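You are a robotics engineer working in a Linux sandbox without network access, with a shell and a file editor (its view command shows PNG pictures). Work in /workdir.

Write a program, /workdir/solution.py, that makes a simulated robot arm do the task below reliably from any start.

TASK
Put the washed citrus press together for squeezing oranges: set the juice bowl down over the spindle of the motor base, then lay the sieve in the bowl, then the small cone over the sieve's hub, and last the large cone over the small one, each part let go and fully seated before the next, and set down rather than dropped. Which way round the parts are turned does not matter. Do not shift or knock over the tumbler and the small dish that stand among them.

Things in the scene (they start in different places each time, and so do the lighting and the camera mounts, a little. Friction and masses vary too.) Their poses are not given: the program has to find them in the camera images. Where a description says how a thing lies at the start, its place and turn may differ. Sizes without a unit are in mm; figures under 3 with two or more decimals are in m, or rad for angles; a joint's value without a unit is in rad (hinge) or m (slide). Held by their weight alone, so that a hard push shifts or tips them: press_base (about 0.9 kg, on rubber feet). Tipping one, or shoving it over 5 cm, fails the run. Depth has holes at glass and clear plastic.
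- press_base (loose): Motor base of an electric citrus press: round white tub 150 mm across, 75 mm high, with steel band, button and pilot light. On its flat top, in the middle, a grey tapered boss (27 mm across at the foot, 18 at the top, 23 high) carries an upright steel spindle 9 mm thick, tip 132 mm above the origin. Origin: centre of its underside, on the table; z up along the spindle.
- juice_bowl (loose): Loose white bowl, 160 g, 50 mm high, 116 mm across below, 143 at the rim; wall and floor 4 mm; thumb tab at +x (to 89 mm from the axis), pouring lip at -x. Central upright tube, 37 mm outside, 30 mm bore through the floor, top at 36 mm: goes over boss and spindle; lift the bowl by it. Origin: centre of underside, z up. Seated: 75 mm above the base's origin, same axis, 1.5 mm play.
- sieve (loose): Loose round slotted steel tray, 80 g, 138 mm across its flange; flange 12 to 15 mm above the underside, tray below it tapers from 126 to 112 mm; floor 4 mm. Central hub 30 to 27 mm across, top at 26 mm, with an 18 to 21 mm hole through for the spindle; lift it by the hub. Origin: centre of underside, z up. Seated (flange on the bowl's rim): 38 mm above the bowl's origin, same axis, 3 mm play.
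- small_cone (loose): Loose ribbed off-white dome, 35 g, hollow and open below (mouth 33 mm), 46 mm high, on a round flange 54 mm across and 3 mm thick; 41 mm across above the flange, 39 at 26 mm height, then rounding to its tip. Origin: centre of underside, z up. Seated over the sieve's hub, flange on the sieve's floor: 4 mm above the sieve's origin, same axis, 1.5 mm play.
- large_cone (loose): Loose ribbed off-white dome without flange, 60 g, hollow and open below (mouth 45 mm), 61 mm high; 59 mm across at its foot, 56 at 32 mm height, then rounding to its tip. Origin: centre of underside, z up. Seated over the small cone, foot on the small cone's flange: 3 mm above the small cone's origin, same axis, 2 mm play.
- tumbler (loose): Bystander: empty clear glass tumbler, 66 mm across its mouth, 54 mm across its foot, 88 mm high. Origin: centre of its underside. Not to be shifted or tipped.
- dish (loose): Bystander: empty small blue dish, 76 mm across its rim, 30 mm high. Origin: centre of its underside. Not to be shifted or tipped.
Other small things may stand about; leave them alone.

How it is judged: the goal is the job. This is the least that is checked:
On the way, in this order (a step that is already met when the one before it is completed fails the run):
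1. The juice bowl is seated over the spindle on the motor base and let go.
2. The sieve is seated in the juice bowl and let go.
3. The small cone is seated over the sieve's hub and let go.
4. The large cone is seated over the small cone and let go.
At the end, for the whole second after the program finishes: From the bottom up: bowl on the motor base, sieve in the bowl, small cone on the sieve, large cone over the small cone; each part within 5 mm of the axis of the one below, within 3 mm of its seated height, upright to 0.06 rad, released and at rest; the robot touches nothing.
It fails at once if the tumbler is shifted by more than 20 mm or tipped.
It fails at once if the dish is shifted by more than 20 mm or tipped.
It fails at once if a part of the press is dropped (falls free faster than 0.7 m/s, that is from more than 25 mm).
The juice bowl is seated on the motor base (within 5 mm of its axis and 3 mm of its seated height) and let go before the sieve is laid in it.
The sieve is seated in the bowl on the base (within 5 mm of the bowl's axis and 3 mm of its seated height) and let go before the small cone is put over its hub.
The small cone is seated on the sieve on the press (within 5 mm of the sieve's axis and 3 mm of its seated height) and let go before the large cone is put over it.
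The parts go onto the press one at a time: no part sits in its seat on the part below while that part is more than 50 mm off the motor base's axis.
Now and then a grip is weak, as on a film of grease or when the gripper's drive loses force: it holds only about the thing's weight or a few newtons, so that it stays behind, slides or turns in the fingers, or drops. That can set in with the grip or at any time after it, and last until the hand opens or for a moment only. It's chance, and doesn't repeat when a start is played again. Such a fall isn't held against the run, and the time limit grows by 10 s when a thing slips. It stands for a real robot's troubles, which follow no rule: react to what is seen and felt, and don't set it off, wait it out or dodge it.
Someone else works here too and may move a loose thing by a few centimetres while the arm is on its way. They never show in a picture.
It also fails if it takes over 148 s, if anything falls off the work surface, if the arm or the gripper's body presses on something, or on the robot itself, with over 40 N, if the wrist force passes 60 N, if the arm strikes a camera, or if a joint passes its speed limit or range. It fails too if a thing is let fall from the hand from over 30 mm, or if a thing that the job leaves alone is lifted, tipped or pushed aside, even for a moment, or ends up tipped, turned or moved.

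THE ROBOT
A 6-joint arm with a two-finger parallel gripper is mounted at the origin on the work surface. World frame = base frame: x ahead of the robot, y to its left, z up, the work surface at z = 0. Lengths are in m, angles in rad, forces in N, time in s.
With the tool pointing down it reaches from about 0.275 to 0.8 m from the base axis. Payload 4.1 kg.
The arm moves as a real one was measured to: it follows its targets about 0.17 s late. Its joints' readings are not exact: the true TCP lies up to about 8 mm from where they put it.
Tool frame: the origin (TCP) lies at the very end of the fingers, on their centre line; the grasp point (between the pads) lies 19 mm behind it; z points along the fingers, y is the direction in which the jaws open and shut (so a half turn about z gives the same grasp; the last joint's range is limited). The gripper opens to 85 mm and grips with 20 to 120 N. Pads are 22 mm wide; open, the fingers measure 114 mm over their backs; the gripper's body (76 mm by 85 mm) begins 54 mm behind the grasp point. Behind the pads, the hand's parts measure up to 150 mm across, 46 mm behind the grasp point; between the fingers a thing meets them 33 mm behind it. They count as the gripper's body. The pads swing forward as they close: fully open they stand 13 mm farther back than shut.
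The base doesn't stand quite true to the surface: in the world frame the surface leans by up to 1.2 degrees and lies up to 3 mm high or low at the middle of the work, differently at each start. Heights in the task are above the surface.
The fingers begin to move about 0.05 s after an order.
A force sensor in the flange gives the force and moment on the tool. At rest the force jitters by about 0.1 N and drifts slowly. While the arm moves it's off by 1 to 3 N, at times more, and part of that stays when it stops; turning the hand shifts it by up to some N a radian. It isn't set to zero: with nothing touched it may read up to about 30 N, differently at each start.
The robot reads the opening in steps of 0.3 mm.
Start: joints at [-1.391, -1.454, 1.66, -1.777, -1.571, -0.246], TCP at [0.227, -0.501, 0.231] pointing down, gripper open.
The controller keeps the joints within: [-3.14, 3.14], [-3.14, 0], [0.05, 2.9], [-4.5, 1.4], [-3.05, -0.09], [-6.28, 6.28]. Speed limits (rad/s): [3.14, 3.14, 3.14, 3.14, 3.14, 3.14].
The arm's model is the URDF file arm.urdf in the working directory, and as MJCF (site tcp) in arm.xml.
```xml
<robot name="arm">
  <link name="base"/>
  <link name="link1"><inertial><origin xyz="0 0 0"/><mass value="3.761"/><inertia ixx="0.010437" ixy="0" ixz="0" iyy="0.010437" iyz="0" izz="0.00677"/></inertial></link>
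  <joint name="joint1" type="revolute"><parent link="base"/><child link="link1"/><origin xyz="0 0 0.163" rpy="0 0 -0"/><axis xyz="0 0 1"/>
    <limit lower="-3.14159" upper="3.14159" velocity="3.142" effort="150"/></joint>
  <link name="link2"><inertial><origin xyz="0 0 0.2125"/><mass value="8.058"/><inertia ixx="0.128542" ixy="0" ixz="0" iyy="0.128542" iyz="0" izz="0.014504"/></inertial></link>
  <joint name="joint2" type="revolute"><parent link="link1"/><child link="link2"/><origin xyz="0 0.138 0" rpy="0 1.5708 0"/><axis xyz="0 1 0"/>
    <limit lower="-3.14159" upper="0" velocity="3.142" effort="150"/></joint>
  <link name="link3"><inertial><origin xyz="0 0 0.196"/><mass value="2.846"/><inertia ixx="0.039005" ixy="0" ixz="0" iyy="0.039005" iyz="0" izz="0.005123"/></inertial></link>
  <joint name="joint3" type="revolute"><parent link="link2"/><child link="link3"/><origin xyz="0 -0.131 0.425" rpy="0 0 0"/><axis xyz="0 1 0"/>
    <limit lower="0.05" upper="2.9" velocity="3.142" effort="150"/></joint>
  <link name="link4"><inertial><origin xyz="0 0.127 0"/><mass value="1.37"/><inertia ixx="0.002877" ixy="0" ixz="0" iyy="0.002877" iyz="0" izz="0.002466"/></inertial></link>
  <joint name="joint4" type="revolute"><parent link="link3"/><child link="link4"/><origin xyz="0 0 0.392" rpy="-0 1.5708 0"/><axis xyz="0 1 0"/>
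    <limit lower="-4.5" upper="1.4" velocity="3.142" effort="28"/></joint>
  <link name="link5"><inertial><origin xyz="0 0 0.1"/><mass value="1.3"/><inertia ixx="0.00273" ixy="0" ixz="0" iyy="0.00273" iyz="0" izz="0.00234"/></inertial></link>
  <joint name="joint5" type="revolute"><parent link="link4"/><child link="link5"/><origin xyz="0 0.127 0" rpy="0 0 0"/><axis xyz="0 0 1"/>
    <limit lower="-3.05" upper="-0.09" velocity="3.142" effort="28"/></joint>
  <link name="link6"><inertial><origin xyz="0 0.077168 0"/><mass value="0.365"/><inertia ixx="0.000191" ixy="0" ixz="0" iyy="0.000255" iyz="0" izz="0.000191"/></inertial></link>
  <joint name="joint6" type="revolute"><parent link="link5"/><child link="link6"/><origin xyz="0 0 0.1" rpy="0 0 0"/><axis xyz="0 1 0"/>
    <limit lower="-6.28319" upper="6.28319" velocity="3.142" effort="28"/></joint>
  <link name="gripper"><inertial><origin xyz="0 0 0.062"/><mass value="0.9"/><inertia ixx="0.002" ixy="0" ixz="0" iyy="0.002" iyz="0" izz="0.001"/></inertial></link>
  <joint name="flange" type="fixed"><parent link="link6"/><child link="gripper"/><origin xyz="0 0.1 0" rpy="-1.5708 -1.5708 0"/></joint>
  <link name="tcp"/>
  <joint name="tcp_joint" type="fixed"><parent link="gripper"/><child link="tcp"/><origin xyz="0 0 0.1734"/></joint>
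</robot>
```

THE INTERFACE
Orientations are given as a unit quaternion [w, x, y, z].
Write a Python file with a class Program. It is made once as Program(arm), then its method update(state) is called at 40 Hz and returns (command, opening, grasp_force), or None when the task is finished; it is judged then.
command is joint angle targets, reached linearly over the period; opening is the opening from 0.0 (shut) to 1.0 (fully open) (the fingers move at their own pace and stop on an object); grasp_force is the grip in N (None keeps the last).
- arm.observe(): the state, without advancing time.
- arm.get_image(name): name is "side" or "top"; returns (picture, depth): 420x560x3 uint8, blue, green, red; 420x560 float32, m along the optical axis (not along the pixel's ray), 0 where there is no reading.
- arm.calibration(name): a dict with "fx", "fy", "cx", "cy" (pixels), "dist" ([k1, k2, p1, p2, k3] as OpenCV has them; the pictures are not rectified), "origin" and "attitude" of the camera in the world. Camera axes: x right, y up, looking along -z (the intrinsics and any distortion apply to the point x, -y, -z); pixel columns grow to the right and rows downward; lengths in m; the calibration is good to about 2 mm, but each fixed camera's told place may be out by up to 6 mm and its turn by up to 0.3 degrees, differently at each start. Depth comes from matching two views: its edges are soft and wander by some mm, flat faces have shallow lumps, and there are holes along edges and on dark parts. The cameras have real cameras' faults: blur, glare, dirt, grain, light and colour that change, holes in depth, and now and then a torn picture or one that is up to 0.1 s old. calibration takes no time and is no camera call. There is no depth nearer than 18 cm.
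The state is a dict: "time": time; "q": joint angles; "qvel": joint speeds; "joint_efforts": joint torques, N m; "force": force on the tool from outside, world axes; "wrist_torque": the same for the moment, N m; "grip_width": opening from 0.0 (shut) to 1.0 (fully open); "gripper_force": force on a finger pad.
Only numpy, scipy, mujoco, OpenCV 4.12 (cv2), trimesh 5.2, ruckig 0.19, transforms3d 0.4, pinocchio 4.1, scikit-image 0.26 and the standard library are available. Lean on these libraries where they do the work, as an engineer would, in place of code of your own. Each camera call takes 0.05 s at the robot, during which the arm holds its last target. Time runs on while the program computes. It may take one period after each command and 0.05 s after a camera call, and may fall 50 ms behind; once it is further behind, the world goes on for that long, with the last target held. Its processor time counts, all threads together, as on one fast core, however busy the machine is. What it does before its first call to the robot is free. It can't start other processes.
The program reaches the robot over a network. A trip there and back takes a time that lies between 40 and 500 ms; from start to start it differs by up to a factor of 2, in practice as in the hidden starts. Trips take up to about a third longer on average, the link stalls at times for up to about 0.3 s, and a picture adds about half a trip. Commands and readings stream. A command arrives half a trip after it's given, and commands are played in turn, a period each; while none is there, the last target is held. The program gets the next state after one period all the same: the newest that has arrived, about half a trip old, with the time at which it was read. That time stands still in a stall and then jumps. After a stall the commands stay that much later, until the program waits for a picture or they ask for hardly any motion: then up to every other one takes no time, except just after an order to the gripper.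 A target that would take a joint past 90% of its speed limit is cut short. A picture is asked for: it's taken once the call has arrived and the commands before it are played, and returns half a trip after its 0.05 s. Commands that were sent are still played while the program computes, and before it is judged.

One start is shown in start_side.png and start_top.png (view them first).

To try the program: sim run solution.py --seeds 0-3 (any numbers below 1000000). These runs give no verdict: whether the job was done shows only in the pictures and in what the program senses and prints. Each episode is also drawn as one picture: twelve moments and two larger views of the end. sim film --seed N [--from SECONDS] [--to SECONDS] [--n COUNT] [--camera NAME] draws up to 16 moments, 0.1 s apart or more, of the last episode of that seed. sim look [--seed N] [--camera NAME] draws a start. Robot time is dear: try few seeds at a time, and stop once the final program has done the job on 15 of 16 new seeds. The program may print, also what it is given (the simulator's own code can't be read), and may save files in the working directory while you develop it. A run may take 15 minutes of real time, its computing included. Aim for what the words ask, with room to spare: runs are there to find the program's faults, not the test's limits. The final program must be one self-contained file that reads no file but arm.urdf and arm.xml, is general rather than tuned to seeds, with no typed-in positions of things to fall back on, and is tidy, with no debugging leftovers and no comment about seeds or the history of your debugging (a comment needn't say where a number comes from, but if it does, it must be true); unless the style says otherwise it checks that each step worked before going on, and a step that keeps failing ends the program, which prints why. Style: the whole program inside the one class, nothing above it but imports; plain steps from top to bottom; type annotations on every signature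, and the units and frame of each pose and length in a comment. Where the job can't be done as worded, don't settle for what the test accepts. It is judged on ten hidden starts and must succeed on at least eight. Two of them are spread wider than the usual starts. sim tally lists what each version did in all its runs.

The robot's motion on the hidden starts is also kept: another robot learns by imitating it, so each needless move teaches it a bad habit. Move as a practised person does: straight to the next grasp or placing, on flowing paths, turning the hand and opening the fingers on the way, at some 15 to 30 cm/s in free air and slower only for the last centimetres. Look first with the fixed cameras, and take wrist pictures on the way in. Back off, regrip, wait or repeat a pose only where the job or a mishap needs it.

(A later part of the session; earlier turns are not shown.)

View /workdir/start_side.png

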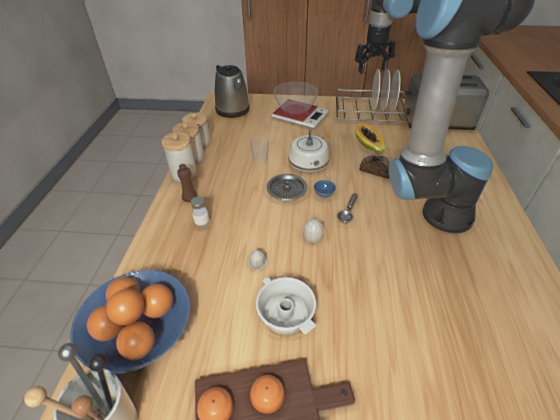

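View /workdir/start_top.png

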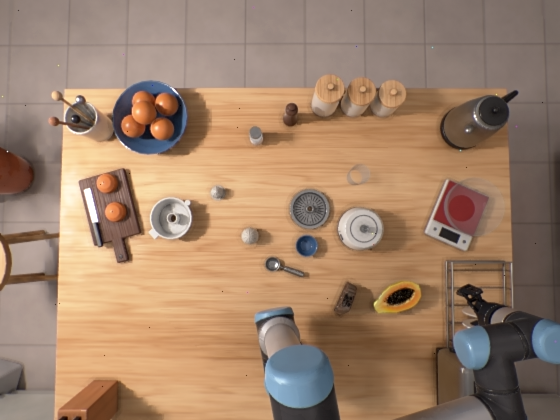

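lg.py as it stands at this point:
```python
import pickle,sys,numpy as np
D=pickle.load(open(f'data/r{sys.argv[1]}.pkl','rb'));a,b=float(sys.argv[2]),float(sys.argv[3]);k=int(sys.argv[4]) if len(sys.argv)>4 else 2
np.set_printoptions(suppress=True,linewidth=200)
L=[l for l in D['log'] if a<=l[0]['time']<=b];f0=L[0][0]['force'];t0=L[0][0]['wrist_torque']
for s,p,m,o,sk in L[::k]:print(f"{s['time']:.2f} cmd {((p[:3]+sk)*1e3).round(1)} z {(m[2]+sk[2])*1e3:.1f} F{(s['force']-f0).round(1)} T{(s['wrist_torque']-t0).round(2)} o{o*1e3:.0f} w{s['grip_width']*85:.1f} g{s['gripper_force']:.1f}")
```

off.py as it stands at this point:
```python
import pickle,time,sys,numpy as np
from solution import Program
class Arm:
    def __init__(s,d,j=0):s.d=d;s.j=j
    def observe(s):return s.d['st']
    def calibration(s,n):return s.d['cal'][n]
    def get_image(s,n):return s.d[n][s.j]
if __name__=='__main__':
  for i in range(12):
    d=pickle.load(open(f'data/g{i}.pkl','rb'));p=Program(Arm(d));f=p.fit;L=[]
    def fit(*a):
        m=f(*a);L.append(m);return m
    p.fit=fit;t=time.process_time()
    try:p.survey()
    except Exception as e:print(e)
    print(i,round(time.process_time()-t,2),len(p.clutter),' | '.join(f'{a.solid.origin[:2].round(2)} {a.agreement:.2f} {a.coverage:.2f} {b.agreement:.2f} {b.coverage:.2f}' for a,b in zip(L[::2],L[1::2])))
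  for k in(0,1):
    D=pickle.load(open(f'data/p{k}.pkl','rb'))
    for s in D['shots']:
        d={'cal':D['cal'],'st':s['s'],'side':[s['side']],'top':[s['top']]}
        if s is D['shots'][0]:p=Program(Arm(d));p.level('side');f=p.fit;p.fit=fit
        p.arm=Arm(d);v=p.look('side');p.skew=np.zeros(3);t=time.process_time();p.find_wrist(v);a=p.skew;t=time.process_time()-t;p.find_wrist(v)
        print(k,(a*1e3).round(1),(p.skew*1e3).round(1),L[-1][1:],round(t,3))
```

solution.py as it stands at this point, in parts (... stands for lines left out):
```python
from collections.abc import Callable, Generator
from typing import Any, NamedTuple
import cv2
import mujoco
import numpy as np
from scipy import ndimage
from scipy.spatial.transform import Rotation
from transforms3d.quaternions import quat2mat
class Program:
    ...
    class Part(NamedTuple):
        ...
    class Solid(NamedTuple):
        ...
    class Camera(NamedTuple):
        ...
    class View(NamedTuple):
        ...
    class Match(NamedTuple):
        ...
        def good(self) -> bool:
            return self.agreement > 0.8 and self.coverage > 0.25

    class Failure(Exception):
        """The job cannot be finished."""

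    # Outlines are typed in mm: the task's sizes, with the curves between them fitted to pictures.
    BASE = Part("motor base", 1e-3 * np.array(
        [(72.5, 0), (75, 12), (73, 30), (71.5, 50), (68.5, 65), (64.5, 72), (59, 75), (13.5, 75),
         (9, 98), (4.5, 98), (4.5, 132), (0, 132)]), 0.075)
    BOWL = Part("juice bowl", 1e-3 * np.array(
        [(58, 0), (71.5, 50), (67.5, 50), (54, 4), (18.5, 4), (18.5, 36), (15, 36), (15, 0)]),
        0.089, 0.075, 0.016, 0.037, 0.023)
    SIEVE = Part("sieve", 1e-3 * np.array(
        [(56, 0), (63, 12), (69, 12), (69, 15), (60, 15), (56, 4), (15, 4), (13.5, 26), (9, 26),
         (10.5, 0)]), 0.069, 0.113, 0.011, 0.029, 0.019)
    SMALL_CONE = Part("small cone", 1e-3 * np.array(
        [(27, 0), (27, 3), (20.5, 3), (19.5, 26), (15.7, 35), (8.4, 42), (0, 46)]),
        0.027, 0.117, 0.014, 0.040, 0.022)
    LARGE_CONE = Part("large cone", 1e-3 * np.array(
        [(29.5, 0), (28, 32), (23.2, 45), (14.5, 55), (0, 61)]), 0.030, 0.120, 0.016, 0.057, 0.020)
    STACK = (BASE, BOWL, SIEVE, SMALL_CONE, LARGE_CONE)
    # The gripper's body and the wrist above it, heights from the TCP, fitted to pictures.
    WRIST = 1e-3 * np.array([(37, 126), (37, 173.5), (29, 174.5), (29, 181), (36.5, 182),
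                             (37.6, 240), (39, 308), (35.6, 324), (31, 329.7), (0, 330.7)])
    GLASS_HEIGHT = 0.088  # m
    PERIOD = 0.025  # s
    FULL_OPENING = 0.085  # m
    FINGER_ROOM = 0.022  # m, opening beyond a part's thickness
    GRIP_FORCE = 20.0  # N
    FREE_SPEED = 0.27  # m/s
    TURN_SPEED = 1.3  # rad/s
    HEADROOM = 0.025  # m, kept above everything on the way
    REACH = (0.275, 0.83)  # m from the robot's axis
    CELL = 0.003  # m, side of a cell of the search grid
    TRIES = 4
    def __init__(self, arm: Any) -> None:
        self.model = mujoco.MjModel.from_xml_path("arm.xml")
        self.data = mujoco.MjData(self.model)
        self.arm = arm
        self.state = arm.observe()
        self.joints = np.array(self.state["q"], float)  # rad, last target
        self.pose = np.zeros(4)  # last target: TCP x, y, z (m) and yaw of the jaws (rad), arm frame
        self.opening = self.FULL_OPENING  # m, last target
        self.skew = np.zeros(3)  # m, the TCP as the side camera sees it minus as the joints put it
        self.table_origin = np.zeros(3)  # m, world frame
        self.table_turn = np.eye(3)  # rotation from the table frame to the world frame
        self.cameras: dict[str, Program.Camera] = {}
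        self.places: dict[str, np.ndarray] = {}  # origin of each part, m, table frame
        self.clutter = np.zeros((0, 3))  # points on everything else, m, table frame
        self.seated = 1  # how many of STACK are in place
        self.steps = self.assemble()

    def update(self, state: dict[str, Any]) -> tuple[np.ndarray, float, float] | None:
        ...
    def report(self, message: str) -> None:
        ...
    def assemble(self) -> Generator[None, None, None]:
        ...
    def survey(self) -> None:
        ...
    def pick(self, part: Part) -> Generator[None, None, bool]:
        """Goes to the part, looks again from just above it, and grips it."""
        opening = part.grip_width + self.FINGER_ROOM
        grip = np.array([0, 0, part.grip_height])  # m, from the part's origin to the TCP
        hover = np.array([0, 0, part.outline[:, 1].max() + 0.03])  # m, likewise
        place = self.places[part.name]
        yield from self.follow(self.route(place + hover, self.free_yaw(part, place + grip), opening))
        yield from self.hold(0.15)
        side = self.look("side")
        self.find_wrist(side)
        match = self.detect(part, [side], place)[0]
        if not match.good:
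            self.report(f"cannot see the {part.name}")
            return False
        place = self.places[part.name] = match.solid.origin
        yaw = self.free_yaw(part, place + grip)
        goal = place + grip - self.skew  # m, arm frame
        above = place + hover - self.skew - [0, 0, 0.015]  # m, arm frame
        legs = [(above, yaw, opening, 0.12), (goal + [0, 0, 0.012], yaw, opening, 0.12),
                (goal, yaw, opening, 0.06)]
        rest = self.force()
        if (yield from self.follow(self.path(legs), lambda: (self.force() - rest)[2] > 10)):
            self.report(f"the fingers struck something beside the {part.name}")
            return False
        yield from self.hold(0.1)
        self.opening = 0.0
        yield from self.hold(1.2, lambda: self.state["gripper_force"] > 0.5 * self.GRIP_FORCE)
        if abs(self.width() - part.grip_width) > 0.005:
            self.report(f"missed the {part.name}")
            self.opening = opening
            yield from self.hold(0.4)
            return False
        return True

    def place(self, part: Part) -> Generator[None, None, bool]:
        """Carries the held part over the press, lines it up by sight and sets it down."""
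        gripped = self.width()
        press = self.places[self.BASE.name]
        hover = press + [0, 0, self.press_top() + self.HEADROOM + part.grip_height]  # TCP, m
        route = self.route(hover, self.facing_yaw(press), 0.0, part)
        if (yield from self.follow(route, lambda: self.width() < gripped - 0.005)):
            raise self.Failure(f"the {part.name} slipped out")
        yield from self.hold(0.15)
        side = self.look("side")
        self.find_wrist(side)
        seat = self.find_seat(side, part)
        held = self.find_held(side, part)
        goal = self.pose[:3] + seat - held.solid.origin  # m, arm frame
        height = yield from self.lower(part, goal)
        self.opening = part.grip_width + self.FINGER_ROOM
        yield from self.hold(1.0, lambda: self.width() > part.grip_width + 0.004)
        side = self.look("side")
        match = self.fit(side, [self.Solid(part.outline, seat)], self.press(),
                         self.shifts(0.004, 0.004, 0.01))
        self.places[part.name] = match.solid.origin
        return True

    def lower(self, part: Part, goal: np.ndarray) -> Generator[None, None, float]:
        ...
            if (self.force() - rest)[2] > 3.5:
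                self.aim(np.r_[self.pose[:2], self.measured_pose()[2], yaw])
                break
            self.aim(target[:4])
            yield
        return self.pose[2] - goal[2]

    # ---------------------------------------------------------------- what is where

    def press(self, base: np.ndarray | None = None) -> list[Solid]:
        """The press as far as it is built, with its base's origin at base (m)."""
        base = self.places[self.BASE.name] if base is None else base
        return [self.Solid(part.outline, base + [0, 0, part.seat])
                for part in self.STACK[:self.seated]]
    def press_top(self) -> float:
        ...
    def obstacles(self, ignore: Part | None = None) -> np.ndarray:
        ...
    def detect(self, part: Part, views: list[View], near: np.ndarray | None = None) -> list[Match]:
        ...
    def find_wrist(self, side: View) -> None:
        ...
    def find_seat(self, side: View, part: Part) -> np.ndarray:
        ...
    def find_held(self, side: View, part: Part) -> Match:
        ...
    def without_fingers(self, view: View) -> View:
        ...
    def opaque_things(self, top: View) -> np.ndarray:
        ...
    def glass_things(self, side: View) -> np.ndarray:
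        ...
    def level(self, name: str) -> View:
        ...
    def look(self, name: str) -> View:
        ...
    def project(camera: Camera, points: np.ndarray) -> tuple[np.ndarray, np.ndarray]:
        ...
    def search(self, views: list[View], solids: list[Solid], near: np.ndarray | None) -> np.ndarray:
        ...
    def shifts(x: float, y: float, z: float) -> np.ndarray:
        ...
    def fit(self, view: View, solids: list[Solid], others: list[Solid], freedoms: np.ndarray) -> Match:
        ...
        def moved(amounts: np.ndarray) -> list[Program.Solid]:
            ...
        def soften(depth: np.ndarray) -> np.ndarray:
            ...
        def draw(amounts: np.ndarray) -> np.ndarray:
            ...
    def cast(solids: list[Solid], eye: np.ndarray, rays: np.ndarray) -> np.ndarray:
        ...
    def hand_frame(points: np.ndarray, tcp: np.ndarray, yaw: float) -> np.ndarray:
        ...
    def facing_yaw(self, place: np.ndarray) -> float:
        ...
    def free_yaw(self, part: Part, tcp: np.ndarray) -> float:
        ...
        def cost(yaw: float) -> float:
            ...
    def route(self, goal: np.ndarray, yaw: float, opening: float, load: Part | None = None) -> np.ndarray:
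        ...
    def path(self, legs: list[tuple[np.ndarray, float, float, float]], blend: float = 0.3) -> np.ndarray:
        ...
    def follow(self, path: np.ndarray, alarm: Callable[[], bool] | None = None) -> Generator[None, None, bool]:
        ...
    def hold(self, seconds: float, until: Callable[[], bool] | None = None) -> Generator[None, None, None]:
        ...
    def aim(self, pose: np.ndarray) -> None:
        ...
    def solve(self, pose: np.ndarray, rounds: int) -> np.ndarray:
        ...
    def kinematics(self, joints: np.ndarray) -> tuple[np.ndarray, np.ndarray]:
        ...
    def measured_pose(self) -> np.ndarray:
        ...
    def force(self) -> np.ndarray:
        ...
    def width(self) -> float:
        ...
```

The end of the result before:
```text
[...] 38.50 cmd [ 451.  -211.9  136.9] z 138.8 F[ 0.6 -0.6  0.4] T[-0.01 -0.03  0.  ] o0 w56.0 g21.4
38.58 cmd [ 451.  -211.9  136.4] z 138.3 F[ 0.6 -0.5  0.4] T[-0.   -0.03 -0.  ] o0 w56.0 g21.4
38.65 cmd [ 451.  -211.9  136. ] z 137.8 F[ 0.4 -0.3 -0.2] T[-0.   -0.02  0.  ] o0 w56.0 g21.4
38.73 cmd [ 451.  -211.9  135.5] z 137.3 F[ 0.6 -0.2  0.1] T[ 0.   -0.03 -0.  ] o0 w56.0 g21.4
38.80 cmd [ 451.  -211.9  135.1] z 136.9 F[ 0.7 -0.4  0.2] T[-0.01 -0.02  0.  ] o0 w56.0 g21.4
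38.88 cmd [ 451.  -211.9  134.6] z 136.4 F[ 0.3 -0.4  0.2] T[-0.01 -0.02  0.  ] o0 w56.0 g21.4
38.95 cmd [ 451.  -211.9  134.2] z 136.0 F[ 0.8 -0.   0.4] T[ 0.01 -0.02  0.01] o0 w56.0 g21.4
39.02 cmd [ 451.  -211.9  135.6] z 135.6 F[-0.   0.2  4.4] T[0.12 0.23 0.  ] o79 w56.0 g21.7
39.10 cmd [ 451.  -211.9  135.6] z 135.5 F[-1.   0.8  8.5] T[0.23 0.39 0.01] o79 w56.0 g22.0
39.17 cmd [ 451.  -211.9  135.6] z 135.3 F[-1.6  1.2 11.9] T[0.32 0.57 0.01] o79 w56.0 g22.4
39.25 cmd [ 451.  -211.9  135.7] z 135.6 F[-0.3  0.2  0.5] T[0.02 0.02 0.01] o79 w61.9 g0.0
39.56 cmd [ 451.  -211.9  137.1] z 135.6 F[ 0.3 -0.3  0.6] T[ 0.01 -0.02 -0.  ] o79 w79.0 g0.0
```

```bash
cd /workdir; python3 - <<'E'
s=open('solution.py').read()
old=s[s.index("        yield from self.hold(0.15)\n        side = self.look(\"side\")\n        self.find_wrist(side)\n        seat ="):s.index("    # ---------------------------------------------------------------- what is where")]
new='''        for attempt in range(self.TRIES):
            yield from self.hold(0.15)
            side = self.look("side")
            self.find_wrist(side)
            seat = self.find_seat(side, part)
            held = self.find_held(side, part)
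            goal = self.pose[:3] + seat - held.solid.origin  # m, arm frame
            print("AIM", part.name, (goal * 1e3).round(1), (self.hand_frame(held.solid.origin, self.pose[:3] + self.skew, self.pose[3]) * 1e3).round(1), (self.skew * 1e3).round(1))
            if attempt == 0:
                goal = self.steadied(goal)
            above = np.r_[goal[:2], self.pose[2]]  # m, arm frame
            if (yield from self.lower(part, goal)):
                break
            self.report(f"the {part.name} caught on the way down")
            yield from self.follow(self.path([(above, self.pose[3], 0.0, 0.1)]))
        else:
            raise self.Failure(f"the {part.name} does not go onto the press")
        self.last_seating = self.pose[:3].copy()
        self.opening = part.grip_width + self.FINGER_ROOM
        yield from self.hold(1.0, lambda: self.width() > part.grip_width + 0.004)
        side = self.look("side")
        match = self.fit(side, [self.Solid(part.outline, seat)], self.press(),
                         self.shifts(0.004, 0.004, 0.01))
        self.places[part.name] = match.solid.origin
        return True

    def steadied(self, goal: np.ndarray) -> np.ndarray:
        """Blends a TCP goal (m, arm frame) with where the hand set down the part before.

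        The jaws centre each part along their travel, so in that direction the hand's last
        place tells more than a picture does.
        """
        if self.last_seating is None:
            return goal
        along, across, _ = self.hand_frame(self.last_seating, goal, self.pose[3])
        if np.hypot(along, across) > 0.006:
            return goal
        return goal + Rotation.from_euler("z", self.pose[3]).apply([0.7 * along, 0.3 * across, 0])

    def lower(self, part: Part, goal: np.ndarray) -> Generator[None, None, bool]:
        """Lowers the TCP to goal (m, arm frame) until the part rests; False if it catches above."""
        up = np.array([0, 0, 1.0])
        yaw = self.pose[3]
        legs = [(np.r_[goal[:2], self.pose[2] - 0.012], yaw, 0.0, 0.08),
                (goal + (part.catch + 0.005) * up, yaw, 0.0, 0.10),
                (goal + (part.catch - 0.002) * up, yaw, 0.0, 0.015 if part is self.SMALL_CONE else 0.03),
                (goal + 0.0025 * up, yaw, 0.0, 0.04),
                (goal - 0.004 * up, yaw, 0.0, 0.008)]
        rest = self.force()
        for target in self.path(legs):
            height = self.measured_pose()[2] - goal[2]  # m
            if (self.force() - rest)[2] > (3.0 if height < 0.003 else 7.0):
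                self.aim(np.r_[self.pose[:2], goal[2] + height, yaw])
                print("CONTACT", round(height * 1e3, 1))
                return height < 0.004
            self.aim(target[:4])
            yield
        return True

'''
s=s.replace(old,new)
s=s.replace("        self.steps = self.assemble()","        self.last_seating: np.ndarray | None = None  # TCP at the last release, m, arm frame\n        self.steps = self.assemble()")
s=s.replace("0.016, 0.037, 0.023","0.016, 0.036, 0.023").replace("0.011, 0.029, 0.019","0.011, 0.028, 0.019").replace("0.014, 0.040, 0.022","0.014, 0.039, 0.022")
s=s.replace('''            raise self.Failure(f"the {part.name} slipped out")''','''            yield from self.hold(1.5)
            self.look("side"); self.look("top")
            raise self.Failure(f"the {part.name} slipped out")''')
open('solution.py','w').write(s)
E
cat solution.py wrap.txt > dev.py; sim run dev.py --seeds 1-4 | grep -v wristx
```

```text
seed 1: ran (39.62 s, 2.2 s of it while the program computed)
  peaks (forces smoothed over 0.04 s; joint_speed as a share of its limit): {'wrist_N': 12.21, 'joint_speed': 0.25}
  printed:
       3.72 fit juice bowlx1 [ 408.6 -303.4    0. ] d[ 0.9 -1.4  0. ] tilt 0.0 a0.90 c0.82
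       8.38 fit motor basex1 [555.5 273.9   0. ] d[ 0.7 -0.5  0. ] tilt 0.0 a0.98 c0.83
       8.38 fit juice bowlx1 [555.6 268.4 155.1] d[-0.9 -3.1  1.3] tilt 0.0 a0.90 c0.50
    AIM juice bowl [556.  280.3  98.8] [  1.6   3.2 -14.9] [ 0.5 -2.9 -9. ]
    CONTACT 0.9
       10.79 fit juice bowlx1 [554.5 275.1  76.2] d[-1.1  1.1  1.2] tilt 0.0 a0.87 c0.46
     10.79 s  juice bowl seated
       13.38 fit sievex1 [670.8 -55.6   0. ] d[ 3.  -0.4  0. ] tilt 0.0 a0.93 c0.90
       17.18 fit motor basex2 [554.6 274.2   0. ] d[-0.9  0.3  0. ] tilt 0.0 a0.93 c0.57
       17.18 fit sievex1 [556.9 270.5 156.8] d[-1.1 -2.   0.8] tilt 0.0 a0.97 c0.65
    AIM sieve [554.8 279.2 132.5] [  1.4   2.1 -10.3] [ 0.9 -2.7 -9.2]
    CONTACT 0.2
       19.29 fit sievex1 [553.7 275.5 113.6] d[-0.9  1.3  0.6] tilt 0.0 a0.94 c0.80
     19.29 s  sieve seated
       22.15 fit small conex1 [ 537.2 -210.1    0. ] d[-0.9 -1.5  0. ] tilt 0.0 a0.98 c0.93
       26.43 fit motor basex3 [554.4 274.4   0. ] d[-0.2  0.2  0. ] tilt 0.0 a0.96 c0.83
       26.43 fit sievex1 [553.7 274.7 113. ] d[-0.7  0.4  0. ] tilt 0.0 a0.98 c0.84
       26.43 fit small conex1 [556.4 270.3 162.6] d[-2.6 -0.7  0.8] tilt 0.0 a0.99 c0.76
    AIM small cone [555.4 278.5 139.5] [  2.8   0.5 -13.3] [ 1.  -2.8 -9.2]
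    CONTACT 0.3
       28.86 fit small conex1 [553.6 275.5 119.2] d[-0.1  0.8  2.2] tilt 0.0 a1.00 c0.98
     28.86 s  small cone seated
       31.04 fit large conex1 [572.2  12.8   0. ] d[-0.4  1.1  0. ] tilt 0.0 a0.99 c0.98
       34.69 fit motor basex4 [554.3 274.2   0. ] d[-0.2 -0.1  0. ] tilt 0.0 a0.97 c0.87
       34.69 fit small conex1 [553.4 276.5 117. ] d[-0.9  2.2  0. ] tilt 0.0 a0.97 c0.90
       34.69 fit large conex1 [555.9 270.2 186.6] d[-1.4 -1.3 -0.3] tilt 0.0 a0.99 c0.81
    AIM large cone [553.7 280.8 145.3] [  1.7   1.4 -16.4] [ 1.1 -2.7 -8.9]
    CONTACT 0.2
       37.08 fit large conex1 [553.3 278.3 121.1] d[-0.1  1.8  1.1] tilt 0.0 a1.00 c0.96
     37.08 s  large cone seated
     38.21 s  the press is together
    saved r5
seed 2: ran (40.51 s, 2.24 s of it while the program computed)
  peaks (forces smoothed over 0.04 s; joint_speed as a share of its limit): {'wrist_N': 8.93, 'joint_speed': 0.33}; upsets: ['juice_bowl was moved 19 mm at 4.6 s']
  printed:
       5.55 fit juice bowlx1 [403.7 298.9   0. ] d[ 1.3 -3.   0. ] tilt 0.0 a0.93 c0.72
       9.82 fit motor basex1 [701.4 -99.7   0. ] d[-0.6  0.4  0. ] tilt 0.0 a0.98 c0.92
       9.82 fit juice bowlx1 [702.7 -99.1 154.5] d[-0.  -0.6 -0.9] tilt 0.0 a0.97 c0.56
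    AIM juice bowl [ 694.2 -102.1  103.2] [  0.4   0.2 -17.2] [  7.5   2.6 -11. ]
    CONTACT -0.5
       12.28 fit juice bowlx1 [699.8 -99.8  77. ] d[-1.6 -0.1  2. ] tilt 0.0 a0.90 c0.58
     12.28 s  juice bowl seated
       15.03 fit sievex1 [ 351.7 -336.2    0. ] d[-0.1 -0.8  0. ] tilt 0.0 a0.94 c0.93
       18.86 fit motor basex2 [700.8 -99.7   0. ] d[-0.6  0.   0. ] tilt 0.0 a0.97 c0.73
       18.86 fit sievex1 [ 702.3 -102.3  157.1] d[0.8 0.8 0.1] tilt 0.0 a0.99 c0.67
    AIM sieve [ 693.9 -101.7  134.4] [ -0.5  -0.4 -11. ] [  6.5   1.4 -10.4]
    CONTACT 0.5
       20.83 fit sievex1 [699.8 -99.6 114.3] d[-0.9  0.1  1.3] tilt 0.0 a0.90 c0.75
     20.83 s  sieve seated
       23.52 fit small conex1 [609.6 342.4   0. ] d[-0.5  0.7  0. ] tilt 0.0 a1.00 c0.96
       27.63 fit motor basex3 [ 700.3 -100.4    0. ] d[-0.5 -0.7  0. ] tilt 0.0 a0.98 c0.88
       27.63 fit sievex1 [ 700.4 -100.7  113. ] d[ 0.1 -0.3  0. ] tilt 0.0 a0.97 c0.84
       27.63 fit small conex1 [700.4 -98.3 162.3] d[-0.7 -0.3 -0.3] tilt 0.0 a1.00 c0.76
    AIM small cone [ 693.7 -103.5  142. ] [  0.8  -0.2 -14.4] [  7.5   2.7 -10.6]
    CONTACT -0.3
       30.03 fit small conex1 [ 700.2 -100.8  118.3] d[-0.2 -0.1  1.3] tilt 0.0 a1.00 c1.00
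     30.03 s  small cone seated
       32.01 fit large conex1 [ 505.8 -102.3    0. ] d[ 0.8 -1.   0. ] tilt 0.0 a1.00 c0.95
       35.48 fit motor basex4 [ 700.8 -100.4    0. ] d[0.6 0.  0. ] tilt 0.0 a0.99 c0.93
       35.48 fit small conex1 [ 700.4 -101.4  117. ] d[-0.4 -1.   0. ] tilt 0.0 a1.00 c0.93
       35.48 fit large conex1 [ 699.8 -101.9  184.5] d[-0.6 -0.8 -1.2] tilt 0.0 a0.98 c0.70
    AIM large cone [ 694.7 -102.3  147.9] [  1.3   0.6 -17.3] [  6.8   1.7 -10.5]
    CONTACT -1.8
       37.99 fit large conex1 [ 701.6 -100.8  120.6] d[1.2 0.7 0.6] tilt 0.0 a1.00 c0.86
     37.99 s  large cone seated
     39.12 s  the press is together
    saved r4
seed 3: ran (39.76 s, 2.27 s of it while the program computed)
  peaks (forces smoothed over 0.04 s; joint_speed as a share of its limit): {'wrist_N': 16.6, 'joint_speed': 0.38}; upsets: ['juice_bowl was moved 25 mm at 2.8 s']
  printed:
       4.12 fit juice bowlx1 [ 551.9 -393.7    0. ] d[ 2.1 -3.2  0. ] tilt 0.0 a0.94 c0.87
       9.88 fit motor basex1 [480.4 321.7   0. ] d[-0.1  0.1  0. ] tilt 0.0 a0.98 c0.79
       9.88 fit juice bowlx1 [483.6 318.9 153.5] d[-1.  -1.7 -0.4] tilt 0.0 a0.94 c0.52
    AIM juice bowl [481.  323.2  95.4] [  1.2   2.  -16.5] [ 0.4  0.6 -3.8]
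    CONTACT 0.4
       12.40 fit juice bowlx1 [480.5 322.4  76.3] d[0.1 0.7 1.3] tilt 0.0 a0.88 c0.46
     12.40 s  juice bowl seated
       14.97 fit sievex1 [556.5 -14.7   0. ] d[0.2 0.2 0. ] tilt 0.0 a0.95 c0.93
       18.68 fit motor basex2 [480.8 321.7   0. ] d[0.3 0.  0. ] tilt 0.0 a0.95 c0.56
       18.68 fit sievex1 [482.4 319.8 154.6] d[-1.1 -0.4 -0.2] tilt 0.0 a0.96 c0.67
    AIM sieve [481.4 321.5 128.2] [  1.1   0.6 -11.3] [ 0.4  0.9 -4. ]
    CONTACT 0.5
       20.78 fit sievex1 [480.4 322.2 114.1] d[-0.4  0.4  1.1] tilt 0.0 a0.94 c0.79
     20.78 s  sieve seated
       22.85 fit small conex1 [385.5 200.6   0. ] d[-0.4 -0.6  0. ] tilt 0.0 a0.99 c0.99
       26.48 fit motor basex3 [480.3 321.8   0. ] d[-0.5  0.1  0. ] tilt 0.0 a0.96 c0.80
       26.48 fit sievex1 [480.4 321.4 113. ] d[ 0.1 -0.4  0. ] tilt 0.0 a0.97 c0.81
       26.48 fit small conex1 [480.4 321.8 162.3] d[-1.1  0.5  1. ] tilt 0.0 a1.00 c0.81
    AIM small cone [481.9 320.2 133.9] [  1.3  -0.4 -13.1] [-0.1  1.  -3.8]
    CONTACT 1.1
       28.85 fit small conex1 [481.  322.4 118.5] d[0.5 1.  1.5] tilt 0.0 a1.00 c0.98
     28.85 s  small cone seated
       31.06 fit large conex1 [637.5 113.7   0. ] d[-0.1 -0.5  0. ] tilt 0.0 a1.00 c0.95
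       34.78 fit motor basex4 [480.7 321.9   0. ] d[0.5 0.1 0. ] tilt 0.0 a0.96 c0.85
       34.78 fit small conex1 [481.4 323.1 117. ] d[0.7 1.2 0. ] tilt 0.0 a0.95 c0.85
       34.78 fit large conex1 [482.9 319.7 187.1] d[-0.9 -1.5 -0.2] tilt 0.0 a0.97 c0.82
    AIM large cone [480.8 323.6 140.2] [  0.9   1.7 -16.2] [ 1.4  1.2 -4. ]
    CONTACT 0.7
       37.21 fit large conex1 [480.3 323.  121. ] d[-1.1 -0.1  1. ] tilt 0.0 a1.00 c0.99
     37.21 s  large cone seated
     38.33 s  the press is together
    saved r3
seed 4: ran (40.99 s, 2.21 s of it while the program computed)
  peaks (forces smoothed over 0.04 s; joint_speed as a share of its limit): {'wrist_N': 10.64, 'joint_speed': 0.29}
  printed:
       5.90 fit juice bowlx1 [448.6 373.9   0. ] d[-0.5 -3.7  0. ] tilt 0.0 a0.93 c0.71
       10.43 fit motor basex1 [696.7 -98.7   0. ] d[0.5 0.4 0. ] tilt 0.0 a0.99 c0.92
       10.43 fit juice bowlx1 [695.6 -93.8 153.6] d[-1.3  3.  -0.1] tilt 0.0 a0.95 c0.56
    AIM juice bowl [ 696.8 -100.2  104.4] [  0.7  -3.5 -16.3] [  1.3  -1.8 -13.1]
    CONTACT 1.6
       12.83 fit juice bowlx1 [ 696.7 -101.5   77.3] d[ 0.  -2.8  2.3] tilt 0.0 a0.85 c0.56
     12.83 s  juice bowl seated
       15.25 fit sievex1 [ 460.  -297.8    0. ] d[-2.3  0.4  0. ] tilt 0.0 a0.89 c0.87
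       18.83 fit motor basex2 [696.6 -99.5   0. ] d[-0.  -0.9  0. ] tilt 0.0 a0.95 c0.70
       18.83 fit sievex1 [ 696.6 -101.5  154.8] d[-0.5 -0.8  1.8] tilt 0.0 a0.98 c0.66
    AIM sieve [697.  -95.8 136.1] [ 1.   0.8 -9.3] [  0.4  -2.7 -13.8]
    CONTACT -0.2
       20.97 fit sievex1 [ 696.9 -100.   114.2] d[ 0.3 -0.5  1.2] tilt 0.0 a0.89 c0.74
     20.97 s  sieve seated
       23.09 fit small conex1 [492.   61.5   0. ] d[1.1 0.2 0. ] tilt 0.0 a1.00 c0.98
       26.66 fit motor basex3 [696.4 -99.7   0. ] d[-0.2 -0.1  0. ] tilt 0.0 a0.97 c0.85
       26.66 fit sievex1 [ 695.8 -101.2  113. ] d[-0.6 -1.5  0. ] tilt 0.0 a0.97 c0.81
       26.66 fit small conex1 [695.9 -98.9 159.3] d[-1.5 -0.5 -0.3] tilt 0.0 a1.00 c0.73
    AIM small cone [696.5 -99.4 144.6] [  1.8  -0.1 -14.4] [  1.   -1.5 -13.2]
    CONTACT -1.1
       29.23 fit small conex1 [ 694.7 -100.5  118. ] d[-1.1  0.7  1. ] tilt 0.0 a1.00 c0.93
     29.23 s  small cone seated
       31.88 fit large conex1 [565.7 274.1   0. ] d[-0.1 -0.2  0. ] tilt 0.0 a1.00 c0.99
       35.98 fit motor basex4 [696.5 -99.5   0. ] d[0.1 0.1 0. ] tilt 0.0 a0.97 c0.89
       35.98 fit small conex1 [ 694.4 -100.2  117. ] d[-2.1 -0.7  0. ] tilt 0.0 a0.98 c0.88
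       35.98 fit large conex1 [695.6 -97.6 184.1] d[-2.4 -0.  -2. ] tilt 0.0 a0.99 c0.69
    AIM large cone [695.  -98.8 150.6] [  2.4  -0.9 -18.2] [  2.   -1.7 -12.4]
    CONTACT -0.8
       38.48 fit large conex1 [695.8 -99.5 120.9] d[1.4 0.7 0.9] tilt 0.0 a1.00 c0.92
     38.48 s  large cone seated
     39.58 s  the press is together
    saved r6
seed 1 drawn, picture: /workdir/pics/film_21_1.png
seed 2 drawn, picture: /workdir/pics/film_21_2.png
seed 3 drawn, picture: /workdir/pics/film_21_3.png
seed 4 drawn, picture: /workdir/pics/film_21_4.png
4 run
```

```bash
cd /workdir; python3 lg.py 4 4.5 4.7 4; python3 lg.py 3 2.7 2.9 4; cat > fp.py <<'E'
from off import *
for i in range(0,12,2):
    d=pickle.load(open(f'data/g{i}.pkl','rb'));p=Program(Arm(d));p.survey();V=[p.look('top'),p.look('side')]
    o=''
    for part in p.STACK[1:]:
        # blank the true part, then search
        W=[]
        for v in V:
            m=(np.linalg.norm(v.points[...,:2]-p.places[part.name][:2],axis=-1)<part.radius+.012)
            W.append(v._replace(depth=np.where(m,0,v.depth)))
        ms=p.detect(part,W);o+=f"{part.name} {ms[0].solid.origin[:2].round(2)} "+' '.join(f'{m.agreement:.2f}/{m.coverage:.2f}' for m in ms)+' | '
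    m=[p.fit(v,[p.Solid(a.outline,p.places[b.name])],[],p.shifts(.01,.01,0)) for a,b in((p.SMALL_CONE,p.LARGE_CONE),(p.LARGE_CONE,p.SMALL_CONE)) for v in V]
    print(o,' '.join(f'{m.agreement:.2f}/{m.coverage:.2f}' for m in m))
E
OMP_NUM_THREADS=1 python3 fp.py
```

```text
4.50 cmd [363.4 187.8 107.9] z 124.1 F[0. 0. 0.] T[0. 0. 0.] o62 w63.5 g0.0
4.60 cmd [368.5 213.6 101.8] z 118.2 F[ 2.7 -2.2 -1.5] T[-0.    0.    0.01] o61 w62.4 g0.0
4.70 cmd [373.5 239.5  95.8] z 112.2 F[ 2.3 -3.  -0.6] T[-0.    0.    0.02] o60 w61.6 g0.0
2.70 cmd [ 420.4 -452.2  179.8] z 213.6 F[0. 0. 0.] T[0. 0. 0.] o70 w73.6 g0.0
2.80 cmd [ 444.3 -446.   168.7] z 202.7 F[-0.8 -1.7  1.3] T[-0.01  0.01  0.  ] o68 w71.8 g0.0
2.90 cmd [ 468.1 -439.9  157.6] z 191.7 F[-2.4 -0.6 -0. ] T[-0.01  0.01  0.01] o66 w69.9 g0.0
juice bowl [ 0.63 -0.  ] 0.32/0.32 0.27/0.27 | sieve [0.35 0.02] 0.30/0.30 0.19/0.19 | small cone [0.41 0.44] 0.58/0.58 0.60/0.59 | large cone [0.48 0.58] 0.84/0.82 0.91/0.89 |  0.42/0.38 0.75/0.67 0.27/0.27 0.43/0.42
juice bowl [ 0.35 -0.34] 0.29/0.29 0.22/0.22 | sieve [ 0.38 -0.08] 0.27/0.27 0.20/0.20 | small cone [0.39 0.31] 0.52/0.45 0.67/0.66 | large cone [0.46 0.56] 0.89/0.85 0.91/0.89 |  0.37/0.32 0.84/0.71 0.23/0.23 0.38/0.38
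juice bowl [ 0.46 -0.3 ] 0.33/0.33 0.24/0.24 | sieve [ 0.32 -0.08] 0.26/0.25 0.25/0.25 | small cone [0.45 0.38] 0.48/0.48 0.66/0.66 | large cone [0.47 0.53] 0.85/0.83 0.93/0.90 |  0.44/0.40 0.72/0.65 0.08/0.08 0.39/0.39
juice bowl [0.57 0.43] 0.28/0.28 0.33/0.33 | sieve [ 0.39 -0.04] 0.27/0.23 0.24/0.18 | small cone [0.53 0.29] 0.00/0.00 0.00/0.00 | large cone [0.5 0.6] 0.88/0.86 0.89/0.89 |  0.25/0.21 0.80/0.71 0.24/0.24 0.35/0.35
juice bowl [0.43 0.38] 0.31/0.31 0.32/0.32 | sieve [ 0.34 -0.03] 0.30/0.30 0.22/0.22 | small cone [ 0.59 -0.24] 0.00/0.00 0.37/0.11 | large cone [0.43 0.58] 0.87/0.84 0.89/0.88 |  0.38/0.32 0.79/0.70 0.24/0.24 0.45/0.45
juice bowl [ 0.65 -0.05] 0.36/0.36 0.28/0.28 | sieve [0.39 0.01] 0.24/0.24 0.19/0.19 | small cone [0.47 0.03] 1.00/0.01 0.23/0.09 | large cone [0.44 0.57] 0.86/0.83 0.93/0.91 |  0.35/0.30 0.85/0.73 0.08/0.08 0.39/0.38
```

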